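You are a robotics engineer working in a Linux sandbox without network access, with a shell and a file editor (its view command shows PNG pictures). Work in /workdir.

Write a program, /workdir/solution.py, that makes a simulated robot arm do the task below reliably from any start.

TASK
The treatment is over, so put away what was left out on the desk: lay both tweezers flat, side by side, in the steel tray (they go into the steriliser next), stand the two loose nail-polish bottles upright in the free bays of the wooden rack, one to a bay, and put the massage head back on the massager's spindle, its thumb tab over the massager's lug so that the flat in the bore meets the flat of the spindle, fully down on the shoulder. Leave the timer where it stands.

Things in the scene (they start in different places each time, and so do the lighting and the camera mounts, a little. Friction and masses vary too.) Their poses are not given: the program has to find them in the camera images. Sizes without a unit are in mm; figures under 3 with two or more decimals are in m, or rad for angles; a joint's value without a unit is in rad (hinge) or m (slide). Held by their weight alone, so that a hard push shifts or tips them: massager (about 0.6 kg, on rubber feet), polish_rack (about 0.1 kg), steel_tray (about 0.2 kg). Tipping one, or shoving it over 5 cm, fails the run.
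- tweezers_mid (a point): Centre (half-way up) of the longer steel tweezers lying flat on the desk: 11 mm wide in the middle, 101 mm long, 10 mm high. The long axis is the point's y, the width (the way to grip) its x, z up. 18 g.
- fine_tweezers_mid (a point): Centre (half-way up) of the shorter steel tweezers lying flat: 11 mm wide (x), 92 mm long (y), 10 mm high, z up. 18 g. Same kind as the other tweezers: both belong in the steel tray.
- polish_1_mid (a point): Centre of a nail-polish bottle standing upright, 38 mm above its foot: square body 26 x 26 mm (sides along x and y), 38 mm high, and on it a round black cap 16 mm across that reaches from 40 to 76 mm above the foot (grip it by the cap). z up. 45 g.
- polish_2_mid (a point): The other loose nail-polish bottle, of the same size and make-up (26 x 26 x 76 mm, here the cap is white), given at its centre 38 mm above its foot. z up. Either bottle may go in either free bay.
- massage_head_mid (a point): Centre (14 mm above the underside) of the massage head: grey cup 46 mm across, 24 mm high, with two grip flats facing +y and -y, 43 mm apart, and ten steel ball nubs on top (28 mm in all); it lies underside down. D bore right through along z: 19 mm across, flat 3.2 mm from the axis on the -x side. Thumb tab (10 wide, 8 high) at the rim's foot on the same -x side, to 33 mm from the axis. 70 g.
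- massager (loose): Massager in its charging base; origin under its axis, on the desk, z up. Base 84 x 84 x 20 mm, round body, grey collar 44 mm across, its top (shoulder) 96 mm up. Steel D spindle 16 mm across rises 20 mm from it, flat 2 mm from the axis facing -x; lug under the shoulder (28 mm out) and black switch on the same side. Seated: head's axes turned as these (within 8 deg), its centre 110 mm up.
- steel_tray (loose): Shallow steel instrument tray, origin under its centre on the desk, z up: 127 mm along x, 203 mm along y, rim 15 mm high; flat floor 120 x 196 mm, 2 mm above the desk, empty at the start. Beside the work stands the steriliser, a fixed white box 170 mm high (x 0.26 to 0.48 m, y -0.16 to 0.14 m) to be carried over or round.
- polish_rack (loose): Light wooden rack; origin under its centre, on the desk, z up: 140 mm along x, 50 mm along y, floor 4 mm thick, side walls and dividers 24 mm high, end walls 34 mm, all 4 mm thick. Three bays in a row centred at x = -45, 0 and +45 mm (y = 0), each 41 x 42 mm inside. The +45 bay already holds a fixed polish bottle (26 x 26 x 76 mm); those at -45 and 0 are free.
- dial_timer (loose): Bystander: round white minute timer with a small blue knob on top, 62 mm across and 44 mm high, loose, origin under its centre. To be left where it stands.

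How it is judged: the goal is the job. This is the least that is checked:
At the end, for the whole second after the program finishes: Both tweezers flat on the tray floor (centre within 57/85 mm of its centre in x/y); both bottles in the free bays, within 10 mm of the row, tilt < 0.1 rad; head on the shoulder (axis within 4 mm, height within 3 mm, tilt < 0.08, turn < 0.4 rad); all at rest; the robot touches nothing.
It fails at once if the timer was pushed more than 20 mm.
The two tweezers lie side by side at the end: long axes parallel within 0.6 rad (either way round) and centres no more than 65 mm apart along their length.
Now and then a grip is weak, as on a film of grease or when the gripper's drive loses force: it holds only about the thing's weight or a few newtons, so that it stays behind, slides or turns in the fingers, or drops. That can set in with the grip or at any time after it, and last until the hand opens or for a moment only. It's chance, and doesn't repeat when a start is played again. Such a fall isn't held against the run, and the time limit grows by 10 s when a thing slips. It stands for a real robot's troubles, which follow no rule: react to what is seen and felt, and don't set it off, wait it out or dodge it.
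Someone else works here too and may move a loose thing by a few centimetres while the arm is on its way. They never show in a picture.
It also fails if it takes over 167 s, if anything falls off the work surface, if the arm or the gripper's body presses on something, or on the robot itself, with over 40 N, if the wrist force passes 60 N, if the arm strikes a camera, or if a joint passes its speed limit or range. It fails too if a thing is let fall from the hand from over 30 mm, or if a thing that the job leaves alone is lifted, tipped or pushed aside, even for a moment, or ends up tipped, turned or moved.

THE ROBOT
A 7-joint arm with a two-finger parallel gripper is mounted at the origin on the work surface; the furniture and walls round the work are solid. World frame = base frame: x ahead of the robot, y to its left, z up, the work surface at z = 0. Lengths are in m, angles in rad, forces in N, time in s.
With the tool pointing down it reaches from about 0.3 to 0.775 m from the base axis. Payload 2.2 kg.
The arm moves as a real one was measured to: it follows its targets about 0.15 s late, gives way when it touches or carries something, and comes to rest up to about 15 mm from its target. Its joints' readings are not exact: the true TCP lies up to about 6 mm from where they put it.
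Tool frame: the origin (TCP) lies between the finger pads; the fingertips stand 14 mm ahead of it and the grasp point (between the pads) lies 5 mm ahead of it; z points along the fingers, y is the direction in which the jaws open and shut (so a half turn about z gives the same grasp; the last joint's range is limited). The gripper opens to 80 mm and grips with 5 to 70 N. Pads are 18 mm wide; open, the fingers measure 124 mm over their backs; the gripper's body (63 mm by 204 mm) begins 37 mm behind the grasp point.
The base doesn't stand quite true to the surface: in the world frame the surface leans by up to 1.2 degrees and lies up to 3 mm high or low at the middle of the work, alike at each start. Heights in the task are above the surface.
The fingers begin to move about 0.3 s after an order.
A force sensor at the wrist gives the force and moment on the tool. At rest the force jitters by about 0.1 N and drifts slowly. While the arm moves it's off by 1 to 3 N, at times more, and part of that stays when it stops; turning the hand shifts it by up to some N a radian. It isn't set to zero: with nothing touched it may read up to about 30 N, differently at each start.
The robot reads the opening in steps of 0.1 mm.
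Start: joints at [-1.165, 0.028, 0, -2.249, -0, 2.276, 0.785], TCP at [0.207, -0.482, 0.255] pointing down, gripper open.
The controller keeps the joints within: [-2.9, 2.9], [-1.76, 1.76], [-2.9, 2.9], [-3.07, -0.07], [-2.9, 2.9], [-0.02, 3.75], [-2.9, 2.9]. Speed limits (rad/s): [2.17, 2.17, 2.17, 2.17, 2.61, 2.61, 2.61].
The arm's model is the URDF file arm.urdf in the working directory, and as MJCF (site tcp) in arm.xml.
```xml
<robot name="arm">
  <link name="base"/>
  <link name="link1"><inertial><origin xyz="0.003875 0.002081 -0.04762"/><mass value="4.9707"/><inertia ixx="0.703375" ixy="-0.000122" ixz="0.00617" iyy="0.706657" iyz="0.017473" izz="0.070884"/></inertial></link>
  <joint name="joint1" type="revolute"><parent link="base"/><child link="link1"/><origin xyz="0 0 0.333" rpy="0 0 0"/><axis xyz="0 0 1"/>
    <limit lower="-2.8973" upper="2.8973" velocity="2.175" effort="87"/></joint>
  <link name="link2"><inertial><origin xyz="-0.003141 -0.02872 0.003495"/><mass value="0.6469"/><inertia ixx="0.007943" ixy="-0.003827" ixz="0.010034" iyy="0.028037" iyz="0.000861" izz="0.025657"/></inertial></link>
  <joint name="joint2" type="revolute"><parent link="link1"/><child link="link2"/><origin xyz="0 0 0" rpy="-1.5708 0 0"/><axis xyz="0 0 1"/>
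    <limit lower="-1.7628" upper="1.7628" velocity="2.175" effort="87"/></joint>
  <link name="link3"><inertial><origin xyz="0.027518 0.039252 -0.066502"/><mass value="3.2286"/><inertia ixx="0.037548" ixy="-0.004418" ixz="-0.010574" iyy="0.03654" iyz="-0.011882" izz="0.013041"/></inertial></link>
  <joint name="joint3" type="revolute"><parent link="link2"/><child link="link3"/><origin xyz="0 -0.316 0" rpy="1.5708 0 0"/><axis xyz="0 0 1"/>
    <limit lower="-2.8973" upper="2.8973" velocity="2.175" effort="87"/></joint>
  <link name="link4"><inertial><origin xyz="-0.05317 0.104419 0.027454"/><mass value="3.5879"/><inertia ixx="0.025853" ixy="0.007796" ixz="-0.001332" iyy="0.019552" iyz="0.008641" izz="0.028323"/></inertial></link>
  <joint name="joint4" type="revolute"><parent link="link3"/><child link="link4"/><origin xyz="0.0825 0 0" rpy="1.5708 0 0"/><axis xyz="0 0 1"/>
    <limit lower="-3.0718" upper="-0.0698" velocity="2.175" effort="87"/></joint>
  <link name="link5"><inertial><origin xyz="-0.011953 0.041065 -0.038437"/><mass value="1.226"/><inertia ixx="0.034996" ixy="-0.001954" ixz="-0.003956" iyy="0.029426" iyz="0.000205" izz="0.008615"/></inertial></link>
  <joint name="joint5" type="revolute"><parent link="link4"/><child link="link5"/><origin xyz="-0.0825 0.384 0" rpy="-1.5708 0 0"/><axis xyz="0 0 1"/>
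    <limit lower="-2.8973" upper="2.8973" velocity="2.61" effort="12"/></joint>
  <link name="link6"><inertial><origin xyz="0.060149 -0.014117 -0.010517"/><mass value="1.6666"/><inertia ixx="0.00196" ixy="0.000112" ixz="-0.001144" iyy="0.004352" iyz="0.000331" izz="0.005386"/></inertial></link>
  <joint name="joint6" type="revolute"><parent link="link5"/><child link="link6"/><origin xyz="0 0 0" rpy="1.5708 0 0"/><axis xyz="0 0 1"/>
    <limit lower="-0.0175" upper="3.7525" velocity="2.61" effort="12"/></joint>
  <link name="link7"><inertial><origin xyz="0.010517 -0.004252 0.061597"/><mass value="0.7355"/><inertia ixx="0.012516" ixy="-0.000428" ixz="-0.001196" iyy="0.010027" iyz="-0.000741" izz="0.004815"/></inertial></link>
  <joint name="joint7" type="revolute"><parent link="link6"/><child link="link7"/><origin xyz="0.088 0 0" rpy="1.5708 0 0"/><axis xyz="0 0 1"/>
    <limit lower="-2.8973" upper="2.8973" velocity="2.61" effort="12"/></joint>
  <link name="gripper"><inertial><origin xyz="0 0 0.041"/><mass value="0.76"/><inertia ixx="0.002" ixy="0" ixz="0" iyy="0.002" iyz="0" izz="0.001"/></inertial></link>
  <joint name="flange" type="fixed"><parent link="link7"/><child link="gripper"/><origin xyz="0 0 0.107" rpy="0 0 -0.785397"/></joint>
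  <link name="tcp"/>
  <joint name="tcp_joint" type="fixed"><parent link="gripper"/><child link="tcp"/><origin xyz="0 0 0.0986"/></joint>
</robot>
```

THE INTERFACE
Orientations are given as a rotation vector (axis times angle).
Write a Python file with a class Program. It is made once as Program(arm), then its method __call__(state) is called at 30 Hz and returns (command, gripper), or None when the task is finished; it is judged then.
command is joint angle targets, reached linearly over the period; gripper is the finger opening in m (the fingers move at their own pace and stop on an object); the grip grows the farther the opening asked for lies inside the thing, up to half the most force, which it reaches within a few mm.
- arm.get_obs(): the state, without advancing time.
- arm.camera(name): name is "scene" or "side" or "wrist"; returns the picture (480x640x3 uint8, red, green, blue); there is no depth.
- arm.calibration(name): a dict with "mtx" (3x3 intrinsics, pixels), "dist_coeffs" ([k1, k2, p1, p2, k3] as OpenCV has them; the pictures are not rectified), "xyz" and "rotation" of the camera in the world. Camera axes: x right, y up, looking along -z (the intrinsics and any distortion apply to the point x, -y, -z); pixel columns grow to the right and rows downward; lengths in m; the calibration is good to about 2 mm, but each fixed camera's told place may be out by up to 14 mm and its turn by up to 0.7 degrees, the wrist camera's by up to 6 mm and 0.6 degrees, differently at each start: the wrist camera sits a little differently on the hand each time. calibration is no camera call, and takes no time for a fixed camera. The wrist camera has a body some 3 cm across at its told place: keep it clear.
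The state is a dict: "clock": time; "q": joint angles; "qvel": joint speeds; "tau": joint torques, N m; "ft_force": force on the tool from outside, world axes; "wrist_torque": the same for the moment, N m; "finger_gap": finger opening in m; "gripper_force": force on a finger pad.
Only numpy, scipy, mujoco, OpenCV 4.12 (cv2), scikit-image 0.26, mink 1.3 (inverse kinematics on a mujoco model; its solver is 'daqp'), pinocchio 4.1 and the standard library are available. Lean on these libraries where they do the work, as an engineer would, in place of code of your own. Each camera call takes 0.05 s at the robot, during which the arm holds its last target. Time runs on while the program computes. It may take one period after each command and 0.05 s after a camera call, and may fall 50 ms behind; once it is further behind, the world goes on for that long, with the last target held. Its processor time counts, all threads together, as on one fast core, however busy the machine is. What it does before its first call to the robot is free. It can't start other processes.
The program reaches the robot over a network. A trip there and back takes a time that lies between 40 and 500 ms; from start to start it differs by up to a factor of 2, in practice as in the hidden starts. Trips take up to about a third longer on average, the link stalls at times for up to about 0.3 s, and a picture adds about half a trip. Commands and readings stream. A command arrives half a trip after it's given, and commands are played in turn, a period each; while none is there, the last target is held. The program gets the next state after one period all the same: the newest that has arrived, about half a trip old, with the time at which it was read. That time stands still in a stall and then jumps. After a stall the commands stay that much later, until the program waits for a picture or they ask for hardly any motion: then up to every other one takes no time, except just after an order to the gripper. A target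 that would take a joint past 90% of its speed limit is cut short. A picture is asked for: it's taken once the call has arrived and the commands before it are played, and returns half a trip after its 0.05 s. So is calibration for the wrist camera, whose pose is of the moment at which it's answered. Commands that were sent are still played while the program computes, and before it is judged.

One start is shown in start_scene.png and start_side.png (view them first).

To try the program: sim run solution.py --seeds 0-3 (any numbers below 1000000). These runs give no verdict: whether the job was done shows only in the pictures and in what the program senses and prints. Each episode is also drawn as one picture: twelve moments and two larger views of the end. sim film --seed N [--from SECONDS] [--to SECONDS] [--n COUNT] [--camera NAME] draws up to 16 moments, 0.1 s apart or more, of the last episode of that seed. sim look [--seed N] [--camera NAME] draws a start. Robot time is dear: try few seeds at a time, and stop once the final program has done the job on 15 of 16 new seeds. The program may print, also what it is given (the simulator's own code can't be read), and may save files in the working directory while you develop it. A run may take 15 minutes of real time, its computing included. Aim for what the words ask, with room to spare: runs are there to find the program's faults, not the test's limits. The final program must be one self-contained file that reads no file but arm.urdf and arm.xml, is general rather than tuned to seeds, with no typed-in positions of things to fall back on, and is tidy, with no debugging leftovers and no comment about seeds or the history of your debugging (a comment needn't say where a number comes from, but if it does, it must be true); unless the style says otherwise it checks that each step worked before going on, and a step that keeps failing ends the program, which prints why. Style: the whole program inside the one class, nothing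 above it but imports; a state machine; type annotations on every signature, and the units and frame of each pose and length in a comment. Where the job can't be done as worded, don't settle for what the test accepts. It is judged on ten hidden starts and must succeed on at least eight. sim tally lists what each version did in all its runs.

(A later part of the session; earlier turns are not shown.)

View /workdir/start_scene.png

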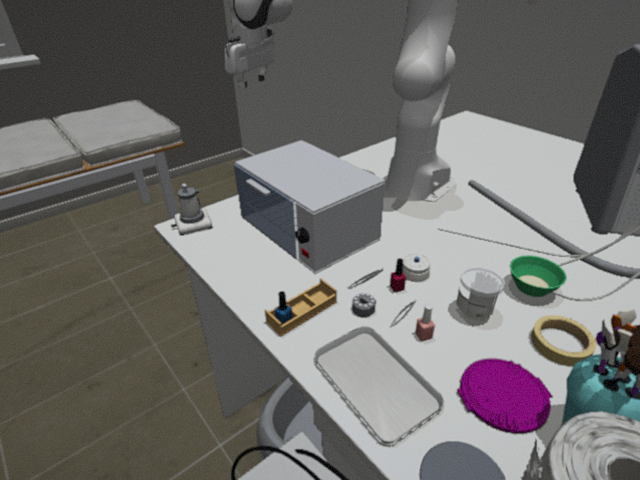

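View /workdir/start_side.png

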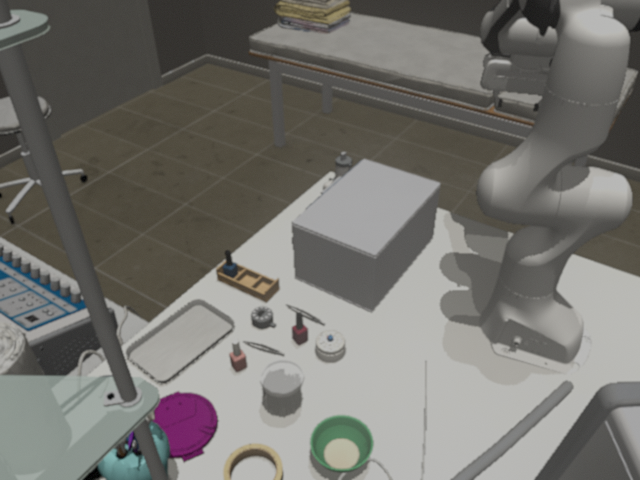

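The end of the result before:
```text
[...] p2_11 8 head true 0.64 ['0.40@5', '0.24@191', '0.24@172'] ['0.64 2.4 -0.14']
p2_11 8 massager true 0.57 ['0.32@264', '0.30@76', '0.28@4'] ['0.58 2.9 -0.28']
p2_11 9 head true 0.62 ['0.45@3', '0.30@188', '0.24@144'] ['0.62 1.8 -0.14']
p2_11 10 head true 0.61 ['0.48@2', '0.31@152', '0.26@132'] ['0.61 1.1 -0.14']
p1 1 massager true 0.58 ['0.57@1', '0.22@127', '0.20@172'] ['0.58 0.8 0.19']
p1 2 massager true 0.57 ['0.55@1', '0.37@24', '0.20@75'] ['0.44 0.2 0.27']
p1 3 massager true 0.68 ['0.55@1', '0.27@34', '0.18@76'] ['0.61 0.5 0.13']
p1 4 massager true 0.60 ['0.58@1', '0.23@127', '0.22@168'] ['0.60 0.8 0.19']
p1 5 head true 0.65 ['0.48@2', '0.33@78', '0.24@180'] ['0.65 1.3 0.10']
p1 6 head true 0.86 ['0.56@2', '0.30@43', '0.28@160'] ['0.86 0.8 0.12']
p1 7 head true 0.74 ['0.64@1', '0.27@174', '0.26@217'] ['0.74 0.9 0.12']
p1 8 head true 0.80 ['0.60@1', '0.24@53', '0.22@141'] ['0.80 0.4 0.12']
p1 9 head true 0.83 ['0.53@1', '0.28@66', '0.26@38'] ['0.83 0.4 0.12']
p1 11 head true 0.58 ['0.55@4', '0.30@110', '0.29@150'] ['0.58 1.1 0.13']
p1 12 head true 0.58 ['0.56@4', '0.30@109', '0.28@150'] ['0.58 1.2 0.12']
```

```bash
cd /workdir && python - <<'E'
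s=open('solution.py').read()
def rep(a,b,n=1):
    global s
    assert s.count(a)>=1,a
    s=s.replace(a,b)
rep('''    A "stance" is (x, y, z, yaw, pitch) of the TCP in the desk frame. At yaw 0 and pitch 0 the tool
    points down, its x (the camera's side) is the desk's x; positive pitch leans the hand to that side.
''','''    The hand frame is the tool frame turned half round its x: origin at the TCP, x to the camera's side,
    y along the jaws' travel, z from the fingertips to the wrist.
    A "stance" is (x, y, z, yaw, pitch) of the hand frame in the desk frame. At zero yaw and pitch the two
    are parallel, so the fingers point down; positive pitch leans the hand to the camera's side.
''')
rep('''    Part = tuple[np.ndarray, str, int]  # convex points (m, thing's frame), ink, material
''','''    Part = tuple[np.ndarray, str, int]  # convex points (m, thing's frame), ink, material
    Solid = tuple[np.ndarray, np.ndarray, int]  # pose, half sizes (m), MuJoCo geom type
''')
rep('''    RATE = 30 ''','''    FLIP = np.diag([1.0, -1.0, -1.0, 1.0])  # half a turn about x
    RATE = 30 ''')
a=s.index("    RETRY = {"); b=s.index("    # ================================ geometry")
s=s[:a]+'''    RETRY = {"survey": "survey", "choose": "survey", "approach": "search", "nudge": "back_off", "grasp": "back_off",
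             "lift": "put_back", "put_back": "put_back", "carry": "carry", "place": "carry", "release": "release",
             "verify": "search", "back_off": "back_off", "search": "search"}

    def __init__(self, arm: Any) -> None:
        cv2.setNumThreads(1)
        self.arm = arm
        self.desk = self.pose_of(self.DESK_ORIGIN, self.DESK_LEAN)  # desk frame in the base frame
        self.build_shapes()
        self.build_templates()
        self.build_solids()
        self.build_arm()

        self.obs = arm.get_obs()
        told = arm.calibration("wrist")
        hand = self.hand_pose()
        camera = np.linalg.inv(self.desk) @ self.pose_of(told["xyz"], told["rotation"]) @ self.FLIP
        self.mount = np.linalg.inv(self.hand_at(self.obs["q"])) @ camera  # camera (z ahead) in the hand frame
        self.lens, self.distortion = np.array(told["mtx"]), np.array(told["dist_coeffs"])
        self.trip = 0.3                                # s, there and back; measured with each picture

        self.stance = self.stance_of(hand)             # where the hand is being sent
        self.joints = self.obs["q"] + self.JOINT_OFFSET  # rad, true angles that go with it
        self.drive = np.zeros(7)                       # -1 to 1: which way each joint was last driven
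        self.effort = np.zeros(7)                      # N m, for the planned acceleration
        self.opening = 0.08                            # m, asked of the gripper

        self.things: list[Program.Thing] = []
        self.job: Program.Thing | None = None          # the thing being put away
        self.grip: SimpleNamespace | None = None       # its planned grasp: stance, opening, clearance
        self.held: Program.Array | None = None         # its pose in the hand frame while it is gripped
        self.goal = np.eye(4)                          # its pose once put away
        self.tries: Counter = Counter()
        self.state, self.steps = "survey", self.survey()

    def __call__(self, state: dict) -> tuple[Array, float] | None:
        self.obs = state
        while self.state not in ("done", "failed"):
            try:
                next(self.steps)
                return self.command(), self.opening
            except StopIteration as end:
                self.state = end.value
            except RuntimeError as trouble:
                self.state = self.recover(str(trouble))
            self.effort = np.zeros(7)
            if self.state not in ("done", "failed"):
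                self.steps = getattr(self, self.state)()
        return None

    def recover(self, trouble: str) -> str:
        """The state to go to after a failed check."""
        step = f"{self.state} {self.job.name}" if self.job else self.state
        self.tries[step] += 1
        print(f"{self.obs['clock']:.1f} s, {step}: {trouble}")
        if self.tries[step] >= self.MAX_TRIES:
            print(f"Giving up: '{step}' failed {self.MAX_TRIES} times.")
            return "failed"
        if self.held is not None and not self.holding():
            self.job.pose = self.pose_of((*self.hand_pose()[:2, 3], 0.0), self.yaw_of(self.job.pose))
            self.held = None
            return "release" if self.state == "place" else "back_off"
        return self.RETRY[self.state]

'''+s[b:]
rep("kind, pose, done","name, kind, pose, done")
# hand frame (z up) for the fingers
rep('''(sizes in mm, tool frame) at an opening''','''(sizes in mm, hand frame) at an opening''')
rep("(-3.82, 13.57)","(3.82, -13.57)"); rep("(-3.82,)","(3.82,)"); rep("(-6, 16)","(6, -16)")
a=s.index("    def make_view"); b=s.index("    def project")
s=s[:a]+'''    def make_view(self, image: Array, hand: Array, gap: float) -> View:
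        """Prepares a wrist picture taken at a hand pose and a finger opening (m)."""
        smooth = cv2.GaussianBlur(image.astype(np.float32), (0, 0), 0.8)
        red, green, blue = cv2.split(smooth)
        total = red + green + blue
        tones = cv2.merge([total / 3, (red - 2 * green + blue) / (total + 40), (red - blue) / (total + 40)])
        view = SimpleNamespace(hand=hand, camera=hand @ self.mount, smooth=smooth, tones=tones)
        fingers = [np.array([(x, side * (500 * gap + y), z) for x in (-9.5, 9.5) for y, z in section]) / 1000
                   for side in (1, -1)  # mm, hand frame
                   for section in (((-1, -14), (14, -14), (-1, 5), (15, 5)), ((8, 4), (15, 4), (14, 33), (27, 33)))]
        view.fingers = [self.silhouette(view, self.placed(hand, points)) for points in fingers]
        view.hidden = view.fingers
        return view

    def mask_others(self, view: View, kind: str) -> None:
        """Marks as hidden whatever is known to stand in the way of seeing things of this kind."""
        x0, x1, y0, y1, top = self.KEEP_OUT[0]
        covers = [np.mgrid[x0:x1 - 0.015:6j, y0:y1:6j, 0:top:6j].reshape(3, -1).T]
        for thing in self.things:
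            carried = self.held is not None and thing is self.job
            if thing.kind == "tray" and kind == "tweezers":  # the rim and its shadow
                covers += [self.placed(thing.pose, self.loft((self.oblong(*size) + at, (0, 15)))) for size, at in (
                    ((20, 225), (67, 0)), ((20, 225), (-67, 0)), ((150, 20), (0, 105)), ((150, 20), (0, -105)))]
            elif carried or (thing.kind != kind and kind == "tweezers") or (thing.kind, kind) == ("bottle", "rack"):
                pose = view.hand @ self.held if carried else thing.pose
                covers += [self.placed(pose, points) for points, _, _ in self.shapes[thing.kind]]
        ahead = [points[(points - view.camera[:3, 3]) @ view.camera[:3, 2] > 0.03] for points in covers]
        view.hidden = view.fingers + [self.silhouette(view, points) for points in ahead if len(points) > 3]

'''+s[b:]
rep('''(0, 38))), "warm", 0)''','''(0, 38))), "rosy", 0)'''); rep('"warm", 0','"woody", 0')
rep("'warm' (redder)","'rosy', 'woody'")
rep('''        rise, warming = np.moveaxis(profile[:, 2:] - profile[:, :-2], 2, 0)
        ink = ink[:, None]
        step = np.select([ink == "dark", ink == "light", ink == "warm"], [rise, -rise, -warming], np.abs(rise))
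        contrast = np.where(ink == "warm", 1.2 * step, step / (profile[:, 1:-1, 0] + 15))
''','''        rise, rosier, woodier = np.moveaxis(profile[:, 2:] - profile[:, :-2], 2, 0)
        dark, light, rosy, woody = (ink[:, None] == name for name in ("dark", "light", "rosy", "woody"))
        step = np.select([dark, light, rosy, woody], [rise, -rise, -rosier, -woodier], np.abs(rise))
        contrast = np.where(rosy | woody, 2 * step, step / (profile[:, 1:-1, 0] + 15))
''')
rep("here the tool frame stands in","here the hand frame stands in")
rep('view.tones[..., 1] if kind == "rack"','view.tones[..., 2] if kind == "rack"')
rep('(np.abs(ring[:, 1] - np.median(view.tones[::8, ::8, 1])) < 0.08)','(np.abs(ring[:, 2] - np.median(view.tones[::8, ::8, 2])) < 0.07)')
rep('''        parts, sightings = self.shapes[kind], []
''','''        self.mask_others(view, kind)
        parts, sightings = self.shapes[kind], []
''')
rep('''            return image / image.sum() - 1.3 * ring / ring.sum()
''','''            across, down = np.meshgrid(*[np.arange(-half, half + 1) * pixel] * 2)
            ends = ring * (np.abs(across * np.sin(yaw) - down * np.cos(yaw)) < 0.004)
            return (image / image.sum() - ring / ring.sum() - 0.4 * ends / ends.sum()).astype(np.float32)
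''')
rep('''            cv2.circle(best, (column, row), round(0.024 / pixel), -1.0, -1)
''','''            cv2.circle(best, (column, row), round(0.02 / pixel), -1.0, -1)
''')
rep('''            for value, pose in self.top_view_peaks(view, kind, centre, reach):
                sightings.append(SimpleNamespace(pose=pose, score=value, seen=1.0))
''','''            for value, pose in self.top_view_peaks(view, kind, centre, reach):
                offsets = [np.linalg.solve(other.pose, pose)[:2, 3] for other in sightings]
                if not any(abs(along) < 0.08 and abs(across) < 0.014 for along, across in offsets):
                    sightings.append(SimpleNamespace(pose=pose, score=value, seen=1.0))
''')
a=s.index('''        if kind in ("head", "massager") and found.score''')
s=s[:a]+'''        if kind in ("head", "massager") and found.score > 0.2:
            rounds = [(np.arange(10) * np.pi / 5, (2,))] if kind == "head" else [(np.arange(30) * np.pi / 15, (6,))]
            for turns, reaches in [*rounds, (np.linspace(-0.1, 0.1, 3 if kind == "head" else 7), (3, 2))]:
                turned = [found.pose @ self.pose_of((0, 0, 0), turn) for turn in turns]
                found = self.best_fit(view, parts, turned, spread, reaches)
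            found = self.fit(view, parts, found.pose, spread, (3, 2, 2))
        return found

    def update(self, view: View, thing: Thing, reach: float = 0.07) -> bool:
        """Looks for a thing within reach (m) of where it was, and notes where it is now."""
        others = [other.pose for other in self.things if other.kind == thing.kind and other is not thing]
        for sighting in self.detect(view, thing.kind, thing.pose[:3, 3], reach):
            if all(self.apart(sighting.pose, pose) > 0.02 for pose in others):
                thing.pose = sighting.pose
                return True
        return False

    def see_in_hand(self, view: View) -> None:
        """Measures how the gripped bottle or head sits between the pads, as it may have slid or turned."""
        kind = self.job.kind
        pivot = np.linalg.inv(self.held)[:3] @ (0.0, 0.0, -0.005, 1.0)  # m: grasp point in the thing's frame
        parts = [(points - pivot, ink, material) for points, ink, material in self.shapes[kind]]
        local = SimpleNamespace(camera=self.mount, tones=view.tones, hidden=view.fingers)  # in the hand frame
        before = self.held @ self.pose_of(pivot)
        spread = (0.001, 0.001, 0.008, 0.01, 0.08, 0.05) if kind == "bottle" else (0.003, 0.001, 0.003, 0.01, 0.03, 0.03)
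        found = self.fit(local, parts, before, spread, (9, 6, 4, 2, 2))
        if found.score < 0.6:
            guesses = [self.pose_of((0, 0, -slide)) @ self.pose_of(before[:3, 3], (0, turn, 0))
                       @ self.pose_of(-before[:3, 3]) @ before
                       for slide in np.arange(0, 0.03 if kind == "bottle" else 0.016, 0.004) for turn in (-0.2, 0.0, 0.2)]
            found = self.best_fit(local, parts, guesses, spread, (8, 5, 3))
            found = self.fit(local, parts, found.pose, spread, (3, 2, 2))
        if found.score < 0.35:
            raise RuntimeError(f"cannot make out the {kind} in the fingers")
        self.held = found.pose @ self.pose_of(-pivot)

    # ================================ the arm and the room it needs ================================

    def build_arm(self) -> None:
        """Kinematics. The elbow is kept in the arm's own plane, so each stance has one set of joint angles."""
        self.model = mujoco.MjModel.from_xml_path("arm.xml")
        self.model.opt.gravity[:] = 0.0  # the arm's controller carries the weight
        self.data = mujoco.MjData(self.model)
        self.configuration = mink.Configuration(self.model)
        self.tcp_task = mink.FrameTask("tcp", "site", position_cost=1.0, orientation_cost=0.3)
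        self.elbow_task = mink.PostureTask(self.model, cost=[0, 0, 0.3, 0, 0, 0, 0])
        self.elbow_task.set_target(np.zeros(7))
        self.limits = [mink.ConfigurationLimit(self.model, min_distance_from_limits=0.08)]

    def in_desk_frame(self, position: Array, matrix: Array) -> Array:
        """Pose from a position (m) and a flat rotation matrix in the base frame."""
        pose = np.eye(4)
        pose[:3, :3], pose[:3, 3] = matrix.reshape(3, 3), position
        return np.linalg.solve(self.desk, pose)

    def hand_at(self, joints: Array) -> Array:
        """Pose of the hand frame at these joint angles (rad)."""
        self.data.qpos[:] = joints
        mujoco.mj_kinematics(self.model, self.data)
        return self.in_desk_frame(self.data.site_xpos[0], self.data.site_xmat[0]) @ self.FLIP

    def hand_pose(self) -> Array:
        """Pose of the hand frame by the newest reading."""
        return self.hand_at(self.obs["q"] + self.JOINT_OFFSET)

    def stance_pose(self, stance: Array) -> Array:
        """Pose of the hand frame at a stance."""
        return self.pose_of(stance[:3], stance[3]) @ self.pose_of((0, 0, 0), (0, stance[4], 0))

    def stance_of(self, hand: Array) -> Array:
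        """Stance of a hand pose, with the yaw in the one turn that the last joint can reach."""
        yaw, pitch, _ = Rotation.from_matrix(hand[:3, :3]).as_euler("ZYX")
        middle = np.arctan2(hand[1, 3], hand[0, 3]) + np.pi / 4
        return np.array([*hand[:3, 3], middle + self.wrap(yaw - middle), pitch])

    def solve(self, stance: Array, near: Array | None = None) -> Array:
        """True joint angles (rad) for a stance, starting from nearby ones if there are any."""
        bearing = np.arctan2(stance[1], stance[0])
        fresh = [bearing, 0.3, 0.0, -2.2, 0.0, 2.5, np.clip(bearing + np.pi / 4 - stance[3], -2.8, 2.8)]
        self.configuration.update(np.array(fresh) if near is None else near)
        self.tcp_task.set_target(mink.SE3.from_matrix(self.desk @ self.stance_pose(stance) @ self.FLIP))
        for _ in range(12):
            step = mink.solve_ik(self.configuration, [self.tcp_task, self.elbow_task], 1.0, "daqp", 1e-6, limits=self.limits)
            self.configuration.integrate_inplace(step, 1.0)
            if np.abs(step).max() < 0.003:
                break
        return self.configuration.q

    def solid(self, size: Sequence[float], centre: Sequence[float], turn: Sequence[float] | float = 0.0) -> Solid:
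        """A box (three full sizes) or a cylinder along z (diameter, length) about a centre; all in mm."""
        form = mujoco.mjtGeom.mjGEOM_BOX if len(size) == 3 else mujoco.mjtGeom.mjGEOM_CYLINDER
        return self.pose_of(np.array(centre) / 1000, turn), np.array([*size, 0.0][:3]) / 2000, int(form)

    def build_solids(self) -> None:
        """Envelopes for the clearance checks (mm, each in the frame of its thing or link)."""
        solid, across = self.solid, (np.pi / 2, 0.0, 0.0)
        self.solids = {
            "bottle": [solid((26, 26, 38), (0, 0, 19)), solid((16, 38), (0, 0, 57))],
            "head": [solid((46, 28), (0, 0, 14)), solid((12, 10, 8), (-27, 0, 4))],
            "tweezers": [solid((101, 11, 10), (0, 0, 5))],
            "timer": [solid((62, 44), (0, 0, 22))],
            "massager": [solid((86, 86, 20), (0, 0, 10)), solid((60, 76), (0, 0, 58)), solid((16, 20), (0, 0, 106))],
            "rack": [solid((140, 50, 34), (0, 0, 17)), solid((38, 42), (45, 0, 21)), solid((18, 80), (45, 0, 40))],
            "tray": [*(solid((4, 203, 15), (x, 0, 7.5)) for x in (-62, 62)),
                     *(solid((127, 4, 15), (0, y, 7.5)) for y in (-100, 100))],
            "link5": [solid((106, 130), (0, 65, 0), across), solid((110, 260), (0, 10, -130))],
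            "link6": [solid((104, 100), (0, 0, 6)), solid((90, 133), (88, 15, 0), across)],
            "link7": [solid((90, 56), (0, 0, 79))],
        }
        self.fixtures = [solid(np.array([x1 - x0, y1 - y0, top]) * 1000, np.array([x0 + x1, y0 + y1, top]) * 500)
                         for x0, x1, y0, y1, top in self.KEEP_OUT]
        self.pair_model = mujoco.MjModel.from_xml_string(
            "<mujoco><worldbody><geom size='1'/><geom size='1'/></worldbody></mujoco>")
        self.pair_data = mujoco.MjData(self.pair_model)

    def solids_of(self, name: str, pose: Array) -> list[Solid]:
        """The envelope of a thing or link at a pose."""
        return [(pose @ local, size, form) for local, size, form in self.solids[name]]

    def obstacles(self, *ignored: Thing | None) -> list[Solid]:
        """Everything that stands on the desk, but for the ignored things."""
        return self.fixtures + [solid for thing in self.things if all(thing is not other for other in ignored)
                                for solid in self.solids_of(thing.kind, thing.pose)]

    def gap_between(self, first: list[Solid], second: list[Solid], enough: float) -> float:
        """Least distance (m) between two sets of solids, negative if they overlap, and at most `enough`."""
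        bounds = []
        for solids in (first, second):
            poses = np.array([pose for pose, _, _ in solids])
            sizes = np.array([size if size[2] else size[[0, 0, 1]] for _, size, _ in solids])
            bounds.append((poses[:, :3, 3], np.einsum("nij,nj->ni", np.abs(poses[:, :3, :3]), sizes)))
        (centre_a, extent_a), (centre_b, extent_b) = bounds
        rough = (np.abs(centre_a[:, None] - centre_b) - extent_a[:, None] - extent_b).max(axis=2)
        least = enough
        for i, j in np.argwhere(rough < enough):
            for geom, (pose, size, form) in enumerate((first[i], second[j])):
                self.pair_model.geom_type[geom], self.pair_model.geom_size[geom] = form, size
                self.pair_data.geom_xpos[geom], self.pair_data.geom_xmat[geom] = pose[:3, 3], pose[:3, :3].ravel()
            least = min(least, mujoco.mj_geomDistance(self.pair_model, self.pair_data, 0, 1, enough, None))
        return least

    def clearance(self, stance: Array, opening: float, obstacles: list[Solid], load: Array | None = None,
                  enough: float = 0.012, joints: Array | None = None) -> float:
        """Room (m) round the wrist, hand, camera and fingers (opening in m) at a stance, and round the
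        job's thing if its pose in the hand frame is given as the load; -1 if the stance is out of reach."""
        hand = self.hand_at(self.solve(stance) if joints is None else joints)
        if np.abs(hand - self.stance_pose(stance)).max() > 0.002:
            return -1.0
        local = [self.solid((63, 204, 67), (0, 0, 65.5)), self.solid((36, 36), self.mount[:3, 3] * 1000)]  # mm, hand frame
        for side in (1, -1):
            local += [self.solid((19, 15, 24), (0, side * (500 * opening + 7.5), -2)),
                      self.solid((21, 24, 22), (0, side * (500 * opening + 12), 21))]
        robot = [(hand @ pose, size, form) for pose, size, form in local]
        for link in ("link5", "link6", "link7"):
            body = self.data.body(link)
            robot += self.solids_of(link, self.in_desk_frame(body.xpos, body.xmat))
        if load is not None:
            robot += self.solids_of(self.job.kind, hand @ load)
        return self.gap_between(robot, obstacles, enough)

    # ================================ moving ================================

    def command(self) -> Array:
        """Joint targets (rad, as the arm reads them). The arm is a spring with dry friction, so the target
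        leads the wanted angles by the stretch that overcomes friction, sag and inertia."""
        self.hand_at(self.joints)
        mujoco.mj_comPos(self.model, self.data)
        jacobian = np.zeros((6, 7))
        mujoco.mj_jacBody(self.model, self.data, jacobian[:3], jacobian[3:], self.model.body("gripper").id)
        stiffness = np.diag(self.JOINT_SPRING) + jacobian.T * self.FLANGE_SPRING @ jacobian
        weight = self.SAG + (self.WEIGHT[self.job.kind] if self.held is not None else 0.0)
        torque = self.FRICTION * self.drive + self.TORQUE_BIAS + weight * jacobian[2] + self.effort
        return self.joints - self.JOINT_OFFSET + np.linalg.solve(stiffness, torque)

    def timed(self, waypoints: Sequence[Array], speed: float) -> Array:
        """Stances, one per period, from the present one through the waypoints at a top speed (m/s)."""
        points = np.array([self.stance, *waypoints], float)
        legs = np.diff(points, axis=0)
        twist = np.abs(legs[:, 3] - np.diff(np.arctan2(points[:, 1], points[:, 0])))
        length = np.linalg.norm(legs[:, :3], axis=1)
        duration = np.max([length / speed, twist / min(1.6, 8 * speed), np.abs(legs[:, 4]) / min(0.8, 5 * speed),
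                           np.full(len(legs), 0.01)], axis=0)
        times = np.append(0.0, np.cumsum(duration))
        ramp = 2 * round(np.clip(speed / 0.9, 0.1, 0.35) * self.RATE / 2) + 1  # periods to reach the speed
        clock = np.arange(-(ramp // 2) - 1, times[-1] * self.RATE + ramp // 2 + 3) / self.RATE
        path = np.column_stack([np.interp(clock, times, column) for column in points.T])
        for size in (ramp, 5):
            path = uniform_filter1d(path, size, axis=0, mode="nearest")
        return path

    def holding(self) -> bool:
        """Whether the fingers still stand as far apart as the job's thing is wide."""
        return self.obs["finger_gap"] > self.WIDTH[self.job.kind] - 0.004

    def tick(self) -> Steps:
        """Lets one period pass, watching the grip."""
        yield
        if self.held is not None and not self.holding():
            raise RuntimeError(f"the {self.job.kind} slipped out of the fingers")

    def follow(self, path: Array, limit: float) -> Steps:
        """Sends the hand along a path of stances. Stops and gives False once the force changes by the limit (N)."""
        joints = [self.joints]
        for stance in path:
            joints.append(self.solve(stance, joints[-1]))
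        acceleration = np.diff([*joints, joints[-1]], 2, axis=0) * self.RATE ** 2
        acceleration[:2] = 0.0
        force, yaw = np.array(self.obs["ft_force"]), self.stance[3]
        for stance, angles, push in zip(path, joints[1:], acceleration):
            self.drive = np.clip(self.drive + np.clip((angles - self.joints) / 2e-4, -0.5, 0.5), -1, 1)
            self.stance, self.joints = stance, angles
            self.data.qpos[:] = angles
            mujoco.mj_forward(self.model, self.data)
            mujoco.mj_mulM(self.model, self.data, self.effort, push)
            yield from self.tick()
            turned = min(abs(stance[3] - yaw), 2.0)  # the sensor's zero shifts as the hand turns
            if np.linalg.norm(self.obs["ft_force"] - force) > limit + 12 * turned:
                self.effort[:] = 0.0
                return False
        self.effort[:] = 0.0
        return True

    def move(self, *waypoints: Array, speed: float, limit: float = 14.0) -> Steps:
        """Moves through stances at a speed (m/s). Meeting a force over the limit (N), it backs away and raises."""
        path = self.timed(waypoints, speed)
        if not (yield from self.follow(path, limit)):
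            reached = np.linalg.norm(path - self.stance, axis=1).argmin()
            yield from self.follow(self.timed([path[max(reached - 25, 0)]], 0.15), np.inf)
            raise RuntimeError("the hand met something on its way")

    def raised(self, stance: Array, height: float) -> Array:
        """The stance with its TCP at another height (m)."""
        return np.array([stance[0], stance[1], height, stance[3], stance[4]])

    def travel(self, target: Array) -> Steps:
        """Goes to a stance by the lowest route that has room to spare, so that a dropped thing falls little.
        Things are carried round the front of the steriliser; the empty hand goes over it."""
        start, load = self.stance, self.held
        speed = 0.35 if load is None else 0.25  # m/s
        obstacles, opening = self.obstacles(None if load is None else self.job), max(self.opening, self.obs["finger_gap"])
        x0, x1, y0, y1, _ = self.KEEP_OUT[0]
        corners = [np.array([self.LANE_X, y, 0.0, 0.0, 0.0]) for y in (y0 - 0.03, y1 + 0.03)
                   if load is not None and (start[1] - y) * (target[1] - y) < 0 and abs(start[1] - target[1]) > 0.25]
        corners = corners if start[1] < target[1] else corners[::-1]
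        room = min(0.02, *(self.clearance(end, opening, obstacles, load, 0.025) - 0.003 for end in (start, target)))
        routes = [] if corners else [[target]]
        for height in np.arange(max(start[2], target[2]), 0.32, 0.025):
            first, last = (corners or [target])[0], (corners or [start])[-1]
            for share in (0.3, 0.0):  # climbing while under way, or on the spot
                level = [start + share * (first - start), *corners, target + share * (last - target)]
                routes.append([*(self.raised(stance, height) for stance in level), target])
        for route in routes:
            joints = self.joints
            for stance in self.timed(route, speed)[2::2]:
                joints = self.solve(stance, joints)
                if self.clearance(stance, opening, obstacles, load, 0.025, joints) < room:
                    break
            else:
                yield from self.move(*route, speed=speed)
                return
        raise RuntimeError("no free way to the next stance")

    def settle(self) -> Steps:
        """Waits until the readings show that the commands have been played and the arm has stopped."""
        start = calm = self.obs["clock"]
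        while self.obs["clock"] < min(max(start + self.trip + 0.1, calm + 0.06), start + 2.0):
            yield from self.tick()
            if np.abs(self.obs["qvel"]).max() > 0.012:
                calm = self.obs["clock"]

    def picture(self) -> Steps:
        """Gives a wrist picture taken with the arm at rest; the newest reading then belongs to it."""
        for _ in range(5):
            for _ in range(9):
                yield from self.tick()
            asked = self.obs["clock"]
            image = self.arm.camera("wrist")
            self.obs = self.arm.get_obs()
            self.trip += 0.3 * (np.clip((self.obs["clock"] - asked - 0.05) / 1.5, 0.05, 0.7) - self.trip)
            if np.abs(self.obs["qvel"]).max() < 0.012:
                break
        return image

    def look(self) -> Steps:
        """Gives a view from where the hand is."""
        image = yield from self.picture()
        return self.make_view(image, self.hand_pose(), self.obs["finger_gap"])

    def touch_down(self, height: float, speed: float = 0.02) -> Steps:
        """Lowers the hand at a speed (m/s) until it is felt to bear on something, which is expected with the
        TCP at this height (m). Gives the TCP's height (m) at the contact."""
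        free = self.obs["ft_force"][2]
        for beyond in (0.002, 0.005, 0.008):  # m
            yield from self.follow(self.timed([self.raised(self.stance, height - beyond)], speed), 2.5)
            yield from self.settle()
            if self.obs["ft_force"][2] - free > 1.0:
                return self.hand_pose()[2, 3]
        raise RuntimeError("felt nothing where there should be a surface")

    def set_fingers(self, opening: float) -> Steps:
        """Sets the opening (m) and waits until the fingers are there or grip something."""
        self.opening, start = opening, self.obs["clock"]
        closing = opening < self.obs["finger_gap"]
        deadline = start + self.trip + 0.9 + abs(opening - self.obs["finger_gap"]) / 0.1
        while self.obs["clock"] < deadline and abs(self.obs["finger_gap"] - opening) > 0.003:
            if closing and self.obs["gripper_force"] > 25:
                break
            yield

    # ================================ planning ================================

    def home_of(self, thing: Thing) -> Thing:
        """The rack, massager or tray that a thing belongs in."""
        return next(other for other in self.things if other.kind == self.HOME[thing.kind])

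    def plan_grasp(self, thing: Thing) -> SimpleNamespace:
        """The roomiest way to grip a thing from above, with little turning of the hand."""
        quarters, heights, openings = {  # TCP above the thing's underside (m), finger opening (m)
            "bottle": ((0, 1, 2, 3), (0.060,), (0.044,)),
            "head": ((0, 2), (0.019, 0.026), (0.064, 0.055)),
            "tweezers": ((0, 2), (self.TIP,), (0.036, 0.026))}[thing.kind]
        obstacles, home, options = self.obstacles(thing), self.home_of(thing), []
        for quarter, height, opening in product(quarters, heights, openings):
            in_thing = self.pose_of((0, 0, height), quarter * np.pi / 2)
            stance = self.stance_of(thing.pose @ in_thing)
            room = self.clearance(stance, opening, obstacles)
            if thing.kind == "head":  # the flat fixes how the hand must stand at the massager too
                seated = self.stance_of(home.pose @ self.pose_of((0, 0, self.SHOULDER)) @ in_thing)
                room = min(room, self.clearance(seated, 0.055, self.obstacles(thing, home)) + 0.015)
            merit = room - 0.001 * abs(stance[3] - self.stance[3]) - 0.3 * (height - opening)
            options.append(SimpleNamespace(stance=stance, opening=opening, room=room, merit=merit))
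        return max(options, key=attrgetter("merit"))

    def plan_nudge(self) -> SimpleNamespace:
        """How to push the tweezers away from the steriliser with the fingertips, the hand's long side to its wall."""
        pose, (x0, x1, y0, y1, _) = self.job.pose, self.KEEP_OUT[0]
        away = pose[:2, 3] - np.clip(pose[:2, 3], (x0, y0), (x1, y1))  # m, desk frame
        push = max(0.122 - np.linalg.norm(away), 0.02)  # m; leaves room for half the hand's length
        frame = self.pose_of((*pose[:2, 3], 0.0), np.arctan2(away[1], away[0]))  # x the way to push
        everything, others, options = self.obstacles(), self.obstacles(self.job), []
        for aside, drift in product((0.0, -0.01, 0.01), (0.0, -0.012, 0.012)):
            end = self.stance_of(frame @ self.pose_of((push - 0.015, aside + drift, self.TIP + 0.005)))
            load = self.pose_of((0.015, -aside, -end[2]), np.pi / 2)  # the tweezers in the hand frame
            room = self.clearance(end, 0.016, others, load)
            options.append(SimpleNamespace(end=end, aside=aside, room=room, merit=room - 0.15 * (abs(aside) + abs(drift))))
        plan, options = max(options, key=attrgetter("merit")), []
        for behind, lean in product((0.022, 0.026, 0.030, 0.034), (0.0, 0.08, 0.16)):
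            start = self.stance_of(frame @ self.pose_of((-behind, plan.aside, self.TIP + 0.005), (0, lean, 0)))
            options.append((self.clearance(start, 0.016, everything) - 0.005 * lean, start))
        room, plan.start = max(options, key=itemgetter(0))
        plan.room = min(plan.room, room)
        return plan

    def plan_goal(self) -> Array:
        """Sets the pose that the job's thing is to have, and gives the stance that puts it there."""
        kind, home = self.job.kind, self.home_of(self.job)
        mates = [np.linalg.solve(home.pose, t.pose)[:2, 3] for t in self.things if t.kind == kind and t.done]
        if kind == "head":
            spots = [self.pose_of((0, 0, self.SHOULDER))]
        elif kind == "bottle":
            bay = next(x for x in self.BAYS if all(abs(x - mate[0]) > 0.02 for mate in mates))
            spots = [self.pose_of((bay, 0, self.RACK_FLOOR), quarter * np.pi / 2) for quarter in range(4)]
        else:
            x, y = (mates[0] - (np.copysign(self.TWEEZER_PITCH, mates[0][0]), 0)) if mates else (self.TWEEZER_PITCH / 2, 0)
            spots = [self.pose_of((x, np.clip(y, -0.03, 0.03), self.TRAY_FLOOR), yaw) for yaw in (np.pi / 2, -np.pi / 2)]
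        obstacles, options = self.obstacles(self.job), []
        for spot in spots:
            stance = self.stance_of(home.pose @ spot @ np.linalg.inv(self.held))
            room = self.clearance(stance, self.WIDTH[kind] + 0.012, obstacles)
            options.append((room - 0.001 * abs(stance[3] - self.stance[3]), stance, home.pose @ spot))
        _, stance, self.goal = max(options, key=itemgetter(0))
        return stance

    def lookout(self, yaw: float) -> Array:
        """A stance at this yaw (rad) from which the camera sees the job's home past the gripped thing."""
        home = self.home_of(self.job)
        back, height = {"rack": (0.03, 0.165), "massager": (0.04, 0.165), "tray": (0.04, 0.15)}[home.kind]  # m
        return np.array([home.pose[0, 3] - back * np.cos(yaw), home.pose[1, 3] - back * np.sin(yaw), height, yaw, 0.0])

    def follow_home(self, view: View) -> None:
        """Finds the job's home afresh; if it has been moved, what was put in it has moved with it."""
        home = self.home_of(self.job)
        before = home.pose
        if not (self.update(view, home) or self.update(view, home, 0.15)):
            raise RuntimeError(f"cannot see the {home.kind}")
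        if home.kind == "tray" and abs(self.wrap(self.yaw_of(home.pose) - self.yaw_of(before))) > np.pi / 2:
            home.pose = home.pose @ self.pose_of((0, 0, 0), np.pi)
        for thing in self.things:
            if thing.kind == self.job.kind and thing.done:
                thing.pose = home.pose @ np.linalg.solve(before, thing.pose)

    # ================================ states ================================

    def survey(self) -> Steps:
        """Looks over the desk on both sides of the steriliser and lists what is there."""
        shots, self.opening = [], 0.08
        for stance in self.SURVEY:
            yield from self.travel(np.array(stance))
            shots.append(((yield from self.picture()), self.hand_pose(), self.obs["finger_gap"]))
        self.calibrate_mount(np.mean([image for image, _, _ in shots[1:]], axis=0), self.obs["finger_gap"])
        views = [self.make_view(*shot) for shot in shots]
        self.things, self.job = [thing for thing in self.things if thing.done], None
        for kind, count in self.COUNT.items():
            found = [thing for thing in self.things if thing.kind == kind]
            for view in views[::-1] if kind not in self.HOME.values() else (views[1], views[0]):
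                if len(found) == count:
                    break
                for sighting in self.detect(view, kind, self.unproject(view, (320, 220), 0.0), 0.22):
                    if len(found) < count and all(self.apart(sighting.pose, t.pose) > 0.025 for t in found):
                        found.append(SimpleNamespace(name=f"{kind} {len(found) + 1}" if count > 1 else kind,
                                                     kind=kind, pose=sighting.pose, done=False))
                        self.things.append(found[-1])
            if len(found) < count:
                raise RuntimeError(f"saw {len(found)} {kind} of {count}")
        return "choose"

    def choose(self) -> Steps:
        """Takes the next thing in working order that the hand can get at."""
        waiting = [thing for kind in self.HOME for thing in self.things if thing.kind == kind and not thing.done]
        if not waiting:
            yield from self.settle()
            print(f"{self.obs['clock']:.1f} s: everything is put away.")
            return "done"
        for self.job in waiting:
            self.grip = self.plan_grasp(self.job)
            if self.grip.room > 0.003:
                return "approach"
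        for self.job in waiting:
            if self.job.kind == "tweezers":
                return "nudge"
        raise RuntimeError("there is no room to grip it")

    def approach(self) -> Steps:
        """Hovers over the thing and finds it afresh, since it may have been moved."""
        self.opening = self.grip.opening
        for _ in range(3):
            yield from self.travel(self.raised(self.grip.stance, self.job.pose[2, 3] + self.HEIGHT[self.job.kind] + 0.055))
            if not self.update((yield from self.look()), self.job):
                raise RuntimeError("it is not where it was")
            self.grip = self.plan_grasp(self.job)
            self.opening = self.grip.opening
            if self.grip.room <= 0.002:
                return "choose"
            if np.linalg.norm(self.grip.stance[:2] - self.stance[:2]) < 0.015 and abs(self.grip.stance[3] - self.stance[3]) < 0.3:
                return "grasp"
        raise RuntimeError("it does not stay in one place")

    def nudge(self) -> Steps:
        """Slides tweezers that lie too near the steriliser for the hand's body out into the open."""
        self.opening = 0.016
        self.tries[f"pushing {self.job.name}"] += 1
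        if self.tries[f"pushing {self.job.name}"] > self.MAX_TRIES:
            raise RuntimeError("pushing does not free it")
        for _ in range(3):
            yield from self.travel(self.raised(self.plan_nudge().start, 0.075))
            if not self.update((yield from self.look()), self.job):
                raise RuntimeError("it is not where it was")
            if self.plan_grasp(self.job).room > 0.003:
                return "choose"
            plan = self.plan_nudge()
            if np.linalg.norm(plan.start[:2] - self.stance[:2]) < 0.015:
                break
        if plan.room < -0.002:
            raise RuntimeError("there is no room to get behind it")
        yield from self.move(self.raised(plan.start, 0.045), plan.start, speed=0.06, limit=6.0)
        yield from self.move(plan.end, speed=0.05, limit=8.0)
        hand = self.stance_pose(plan.end)
        self.job.pose = hand @ self.pose_of((0.015, -plan.aside, -plan.end[2]), np.pi / 2)
        clear = self.stance_of(hand @ self.pose_of((-0.004, 0, 0.012)))
        yield from self.move(clear, self.raised(clear, 0.07), speed=0.12)
        return "choose"

    def grasp(self) -> Steps:
        """Comes down round the thing and closes the fingers."""
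        kind, stance = self.job.kind, self.grip.stance
        above = self.raised(stance, self.job.pose[2, 3] + self.HEIGHT[kind] + self.TIP + 0.02)
        if kind == "tweezers":  # they are so low that the fingertips feel for the surface first
            yield from self.move(above, self.raised(stance, stance[2] + 0.007), speed=0.07, limit=6.0)
            height = yield from self.touch_down(stance[2])
            if height > stance[2] + 0.005:
                raise RuntimeError("a finger came down on something")
            yield from self.move(self.raised(stance, height + 0.001), speed=0.03)
        else:
            yield from self.move(above, stance, speed=0.06, limit=5.0)
        yield from self.set_fingers(0.0)
        gap, force = self.obs["finger_gap"], self.obs["gripper_force"]
        if abs(gap - self.WIDTH[kind]) > 0.003 or force < 15:
            raise RuntimeError(f"poor grip: {gap * 1000:.1f} mm, {force:.0f} N")
        held = np.linalg.solve(self.hand_pose(), self.job.pose)
        turn = self.yaw_of(held) if kind == "bottle" else np.pi * round(self.yaw_of(held) / np.pi)
        self.held = self.pose_of((held[0, 3], 0.0, held[2, 3]), turn)  # the pads centre it and square up flats
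        return "lift"

    def lift(self) -> Steps:
        """Lifts the thing a little and checks that it has come along without sliding."""
        before = self.held
        yield from self.move(self.raised(self.stance, self.stance[2] + 0.028), speed=0.08)
        view = yield from self.look()
        if self.job.kind != "tweezers":
            self.see_in_hand(view)
        if self.obs["gripper_force"] < 15 or before[2, 3] - self.held[2, 3] > 0.005 or self.held[2, 2] < np.cos(0.15):
            raise RuntimeError("the grip is weak")
        return "carry"

    def put_back(self) -> Steps:
        """Sets a badly held thing down where it came from, to grip it anew."""
        yield from self.touch_down(self.grip.stance[2], 0.03)
        self.held = None
        return "back_off"

    def carry(self) -> Steps:
        """Brings the thing over its home, and looks at both."""
        if self.stance[2] < self.grip.stance[2] + 0.02 or self.apart(self.hand_pose(), self.goal) < 0.02:
            yield from self.move(self.raised(self.stance, max(self.stance[2], self.lookout(0.0)[2])), speed=0.1)
        for _ in range(3):
            yield from self.travel(self.lookout(self.plan_goal()[3]))
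            view = yield from self.look()
            if self.job.kind != "tweezers":
                self.see_in_hand(view)
            self.follow_home(view)
            if np.linalg.norm(self.lookout(self.stance[3])[:2] - self.stance[:2]) < 0.015:
                return "place"
        raise RuntimeError("its home does not stay in one place")

    def place(self) -> Steps:
        """Lowers the thing into its place until it is felt to rest there, at the right height."""
        kind, stance = self.job.kind, self.plan_goal()
        if kind == "head":
            entry = stance[2] + self.SPINDLE_TOP - self.SHOULDER  # m, TCP height as the bore meets the spindle
            yield from self.move(self.raised(stance, max(self.stance[2], entry + 0.02)),
                                 self.raised(stance, entry + 0.009), speed=0.06, limit=6.0)
            aim = stance.copy()
            for height in (0.006, 0.004, 0.0025):  # m above the spindle: trim out what friction leaves
                yield from self.settle()
                error = stance[:2] - self.hand_pose()[:2, 3]
                if np.linalg.norm(error) < 0.0004:
                    break
                aim[:2] += error
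                yield from self.move(self.raised(aim, entry + height), speed=0.02, limit=6.0)
        else:
            over = self.raised(stance, max(stance[2] + 0.06, self.stance[2] - 0.02 * (kind == "tweezers")))
            yield from self.move(over, self.raised(stance, stance[2] + 0.05), speed=0.15)
            yield from self.move(self.raised(stance, stance[2] + 0.008), speed=0.06, limit=5.0)
        height = yield from self.touch_down(stance[2], 0.015 if kind == "head" else 0.02)
        if kind == "head":  # a weak grip would let the hand sink without the head
            self.see_in_hand((yield from self.look()))
            height += (self.hand_pose() @ self.held)[2, 3] - self.goal[2, 3] - (height - stance[2])
        if height > stance[2] + {"bottle": 0.012, "head": 0.003, "tweezers": 0.012}[kind]:
            raise RuntimeError(f"it came to rest {(height - stance[2]) * 1000:.0f} mm too high")
        return "release"

    def release(self) -> Steps:
        """Lets go and draws the fingers up clear of the thing."""
        self.held, self.job.pose = None, self.goal
        yield from self.set_fingers(self.WIDTH[self.job.kind] + 0.014)
        if self.obs["finger_gap"] < self.WIDTH[self.job.kind] + 0.006:
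            raise RuntimeError("the fingers did not open")
        top = self.goal[2, 3] + self.HEIGHT[self.job.kind]
        yield from self.move(self.raised(self.stance, max(self.stance[2], top + self.TIP + 0.022)), speed=0.12)
        return "verify"

    def verify(self) -> Steps:
        """Looks whether the thing lies in its place."""
        kind, stance = self.job.kind, self.stance_of(self.stance_pose(self.stance) @ self.pose_of((-0.035, 0, 0.02)))
        self.opening = 0.06
        yield from self.travel(self.raised(stance, max(stance[2], 0.11)))
        view = yield from self.look()
        if kind == "tweezers":
            found = self.update(view, self.job, 0.035)
            turn = self.wrap(self.yaw_of(self.job.pose) - self.yaw_of(self.goal), np.pi)
            good = found and self.apart(self.job.pose, self.goal) < 0.02 and abs(turn) < 0.25
        else:
            spread = (0.004, 0.004, 0.002, 0.02, 0.02, 0.1)  # m, rad
            found = self.fit(view, self.shapes[kind], self.goal, spread, (12, 8, 5, 3, 2))
            offset = np.linalg.solve(self.goal, found.pose)
            slack = (0.009, 0.009, 0.005) if kind == "bottle" else (0.003, 0.003, 0.002)  # m, goal's frame
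            good = found.score > 0.35 and np.all(np.abs(offset[:3, 3]) < slack) and offset[2, 2] > np.cos(0.07)
            self.job.pose = found.pose if good else self.goal
        if not good:
            raise RuntimeError("it is not seen in its place")
        self.job.done = True
        print(f"{self.obs['clock']:.1f} s: {self.job.name} is in its place.")
        return "choose"

    def back_off(self) -> Steps:
        """Opens the fingers, which hold nothing aloft, and rises clear."""
        yield from self.set_fingers(self.WIDTH[self.job.kind] + 0.014)
        yield from self.move(self.raised(self.stance, max(self.stance[2], self.HEIGHT[self.job.kind] + 0.055)), speed=0.12)
        return "search"

    def search(self) -> Steps:
        """Looks for the job's thing: from here, from above where it was last, then all over the desk."""
        self.opening = 0.08
        x, y = self.job.pose[:2, 3]
        for stance in (None, (x, y, 0.22, 0.0, 0.0), *self.SURVEY[::-1]):
            if stance is not None:
                yield from self.travel(np.array(stance))
            if self.update((yield from self.look()), self.job, 0.07 if stance is None else 0.35):
                return "choose"
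        raise RuntimeError("it is nowhere to be seen")
'''
rep("    LANES = (0.018, -0.018)   # x of the two tweezers in the tray's frame\n","    TWEEZER_PITCH = 0.038     # between the two tweezers in the tray\n")
rep("from operator import","from itertools import product\nfrom operator import")
rep("Callable, Generator","Generator")
open('solution.py','w').write(s)
E
cat > dev/rec.py <<'E'


# ---- development recorder (not part of the solution) ----
import pickle, time, os
_Base = Program
class Program(_Base):
    def __init__(s, arm):
        s.log=[]; s.shots=[]; s.notes=[]; s.tag=f'{int(time.time()*10)%10**7}_{os.getpid()}'
        super().__init__(arm); s.told=s.mount.copy(); s.last=None; s.t0=0; s.line=''
    def picture(s):
        im=yield from super().picture()
        s.shots.append(dict(im=im,obs=dict(s.obs),state=s.state,job=s.job and s.job.name,held=s.held,goal=s.goal,things=[dict(vars(t)) for t in s.things],stance=s.stance))
        return im
    def detect(s,view,kind,centre,reach):
        r=super().detect(view,kind,centre,reach); s.line+=f' [{kind[:4]} '+' '.join(f'{x.pose[0,3]*1000:.0f},{x.pose[1,3]*1000:.0f},{s.yaw_of(x.pose):.2f}:{x.score:.2f}' for x in r)+']'; return r
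    def see_in_hand(s,view):
        super().see_in_hand(view); h=s.held; s.line+=f' [held {h[0,3]*1000:.1f},{h[1,3]*1000:.1f},{h[2,3]*1000:.1f} y{s.yaw_of(h):.2f} p{h[0,2]:.3f}:{s.lastfit.score:.2f}]'
    def fit(s,*a,**k):
        s.lastfit=super().fit(*a,**k); return s.lastfit
    def touch_down(s,h,*a):
        r=yield from super().touch_down(h,*a); s.line+=f' [touch {(r-h)*1000:+.1f}]'; return r
    def save(s):
        pickle.dump(dict(log=s.log,shots=s.shots,mount=s.mount,told=s.told,lens=s.lens,dist=s.distortion),open(f'dev/runs/{s.tag}.pkl','wb')); print('saved',s.tag)
    def recover(s,t):
        r=super().recover(t); s.save() if os.environ.get('X') else 0; return r
    def __call__(s,st):
        prev=s.state
        try: r=super().__call__(st)
        except Exception:
            import traceback; print(traceback.format_exc()); r=None
        if s.state!=prev or r is None:
            if prev=='verify' and s.lastfit is not None:
                o=np.linalg.solve(s.goal,s.lastfit.pose); s.line+=f' [fit {o[0,3]*1000:.1f},{o[1,3]*1000:.1f},{o[2,3]*1000:.1f} y{s.yaw_of(o):.2f}:{s.lastfit.score:.2f}]'
            if prev in('approach',): s.line+=f' room {s.grip.room*1000:.0f} yaw {s.grip.stance[3]:.2f}'
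            if prev=='grasp': s.line+=f" gap {st['finger_gap']*1000:.1f} F {st['gripper_force']:.0f}"
            print(f"  {prev} {st['clock']-s.t0:.1f}{s.line}"); s.t0=st['clock']; s.line=''
        s.log.append((dict(st),None if r is None else r[0],s.joints.copy(),s.stance.copy(),s.opening,s.state))
        if r is None or len(s.log)%600==0: s.save() if r is None else pickle.dump(dict(log=s.log,shots=s.shots,mount=s.mount,told=s.told,lens=s.lens,dist=s.distortion),open(f'dev/runs/{s.tag}.pkl','wb'))
        return r
E
mkdir -p dev/runs; cat > dev/go.sh <<'E'
#!/bin/bash
cd /workdir; cat solution.py dev/rec.py > dev/dbg.py
for s in "$@"; do sim run dev/dbg.py --seeds $s | tee dev/runs/s$s.txt; f=$(ls -t dev/runs/[0-9]*.pkl | head -1); mv $f dev/runs/s${s}_$(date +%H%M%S).pkl; done
E
chmod +x dev/go.sh
cat > dev/t3.py <<'E'
# dry run of planning and motion on the stand-in, with perception replaced by known poses
import sys,time; sys.path.insert(0,'dev'); sys.path.insert(0,'.')
import numpy as np,pickle
from types import SimpleNamespace as N
from sur import Sur
from solution import Program
np.set_printoptions(precision=3,suppress=True,linewidth=200)
cal=pickle.load(open('dev/p2_11.pkl','rb'))['cal']
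S=Sur(); S.calibration=lambda n:cal
t=time.time(); P=Program(S); print('init',time.time()-t,P.mount[:3,3],P.stance)
def setup(L):
    P.things=[N(name=k,kind=k.rstrip('12'),pose=P.pose_of((x,y,0),a),done=False) for k,(x,y,a) in L.items()]
A=dict(tray=(.553,.40,-.11),rack=(.556,.2136,-.1),massager=(.544,-.229,.19),timer=(.283,.255,0),bottle1=(.405,.395,.2),bottle2=(.444,.278,-.29),head=(.3496,.274,.12),tweezers1=(.377,.214,.17),tweezers2=(.389,.33,-.17))
B=dict(tray=(.547,.407,-.11),rack=(.5646,-.234,0),massager=(.543,.214,-.29),timer=(.283,.251,0),bottle1=(.351,.273,.29),bottle2=(.396,.393,-.29),head=(.447,.269,-.14),tweezers1=(.383,.203,-.25),tweezers2=(.387,.333,.26))
for L in (A,B):
    setup(L)
    for kind in P.HOME:
        for th in [t for t in P.things if t.kind==kind][::-1]:
            P.job=th; t=time.time(); g=P.plan_grasp(th); print(th.name,g.stance,g.opening,round(g.room,4),round(time.time()-t,3))
            if g.room<.003:
                t=time.time(); n=P.plan_nudge(); print('  nudge',n.start,n.end,n.room,time.time()-t); th.pose=P.stance_pose(n.end)@P.pose_of((.015,-n.aside,-n.end[2]),np.pi/2); g=P.plan_grasp(th); print('  ',g.stance,g.room)
            P.held=np.linalg.solve(P.stance_pose(g.stance),th.pose); P.stance=P.raised(g.stance,g.stance[2]+.028); P.joints=P.solve(P.stance)
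            st=P.plan_goal(); print('   goal',st,P.clearance(st,P.WIDTH[kind]+.012,P.obstacles(th)))
            def mv(*w,speed,limit=0): print('   route',[x.round(3).tolist() for x in w],len(P.timed(w,speed))/30); yield
            P.move=mv; P.obs=dict(P.obs,finger_gap=P.WIDTH[kind]); P.opening=0; t=time.time(); list(P.travel(P.lookout(st[3]))); print('   plan time',round(time.time()-t,3))
            th.pose=P.goal; th.done=True; P.held=None
E
OMP_NUM_THREADS=1 python dev/t3.py
```

```text
init 0.059014081954956055 [ 0.078 -0.01   0.079] [ 0.214 -0.48   0.258 -1.183  0.024]
bottle2 [ 0.444  0.278  0.06  -0.29   0.   ] 0.044 0.012 0.008
   goal [0.511 0.218 0.064 1.471 0.   ] 0.012
   route [[0.444, 0.278, 0.165, -0.29, 0.0], [0.553, 0.184, 0.165, 1.471, 0.0], [0.553, 0.184, 0.165, 1.471, 0.0]] 2.0
   plan time 0.049
bottle1 [0.405 0.395 0.06  0.2   0.   ] 0.044 0.012 0.007
   goal [ 0.556  0.214  0.064 -0.1    0.   ] 0.012
   route [[0.441, 0.341, 0.165, 0.11, 0.0], [0.49, 0.27, 0.165, -0.01, 0.0], [0.526, 0.217, 0.165, -0.1, 0.0]] 1.4333333333333333
   plan time 0.043
head [0.35  0.274 0.026 0.12  0.   ] 0.064 0.0046 0.027
   goal [ 0.544 -0.229  0.122  0.19   0.   ] 0.011999999946059737
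   route [[0.35, 0.274, 0.165, 0.12, 0.0], [0.555, 0.168, 0.165, 0.0, 0.0], [0.555, -0.19, 0.165, 0.0, 0.0], [0.505, -0.237, 0.165, 0.19, 0.0], [0.505, -0.237, 0.165, 0.19, 0.0]] 3.5
   plan time 0.066
tweezers2 [ 0.389  0.33   0.014 -0.17   0.   ] 0.036 0.012 0.006
   goal [0.572 0.398 0.016 1.461 0.   ] 0.012
   route [[0.549, 0.36, 0.15, 1.461, 0.0]] 1.5
   plan time 0.026
tweezers1 [0.377 0.214 0.014 0.17  0.   ] 0.036 -0.0299 0.007
  nudge [0.377 0.18  0.019 1.571 0.16 ] [0.377 0.245 0.019 1.571 0.   ] 0.004846371308080208 0.03504776954650879
   [ 0.377  0.26   0.014 -0.     0.   ] 0.008991142047242369
   goal [0.534 0.402 0.016 1.461 0.   ] 0.00600000040856482
   route [[0.549, 0.36, 0.15, 1.461, 0.0]] 1.3333333333333333
   plan time 0.023
bottle2 [ 0.396  0.393  0.06  -0.29   0.   ] 0.044 0.012 0.005
   goal [ 0.52  -0.234  0.064 -1.571  0.   ] 0.012
   route [[0.444, 0.326, 0.215, -0.203, 0.0], [0.555, 0.168, 0.215, 0.0, 0.0], [0.555, -0.19, 0.215, 0.0, 0.0], [0.562, -0.2, 0.215, -1.1, 0.0], [0.565, -0.204, 0.165, -1.571, 0.0]] 4.2
   plan time 0.14
bottle1 [0.351 0.273 0.06  0.29  0.   ] 0.044 0.012 0.008
   goal [ 0.565 -0.234  0.064  0.     0.   ] 0.012
   route [[0.351, 0.273, 0.215, 0.29, 0.0], [0.555, 0.168, 0.215, 0.0, 0.0], [0.555, -0.19, 0.215, 0.0, 0.0], [0.535, -0.234, 0.215, 0.0, 0.0], [0.535, -0.234, 0.165, 0.0, 0.0]] 3.6666666666666665
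   plan time 0.109
head [0.447 0.269 0.019 3.002 0.   ] 0.064 0.0093 0.027
   goal [0.543 0.214 0.115 2.852 0.   ] 0.003648190664963958
   route [[0.447, 0.269, 0.165, 3.002, 0.0], [0.581, 0.203, 0.165, 2.852, 0.0], [0.581, 0.203, 0.165, 2.852, 0.0]] 1.5
   plan time 0.037
tweezers2 [0.387 0.333 0.014 3.402 0.   ] 0.036 0.0083 0.007
   goal [0.566 0.405 0.016 1.461 0.   ] 0.012
   route [[0.543, 0.367, 0.15, 1.461, 0.0]] 1.5666666666666667
   plan time 0.029
tweezers1 [0.383 0.203 0.014 2.892 0.   ] 0.036 -0.0416 0.007
  nudge [0.383 0.177 0.019 1.571 0.16 ] [0.383 0.245 0.019 1.571 0.   ] 0.005063558356218974 0.03947162628173828
   [0.383 0.26  0.014 3.142 0.   ] 0.009435754894263708
   goal [0.528 0.409 0.016 1.461 0.   ] 0.006000000392386045
   route [[0.431, 0.292, 0.225, 2.637, 0.0], [0.495, 0.335, 0.225, 1.965, 0.0], [0.543, 0.367, 0.15, 1.461, 0.0]] 1.9666666666666666
   plan time 0.053
```

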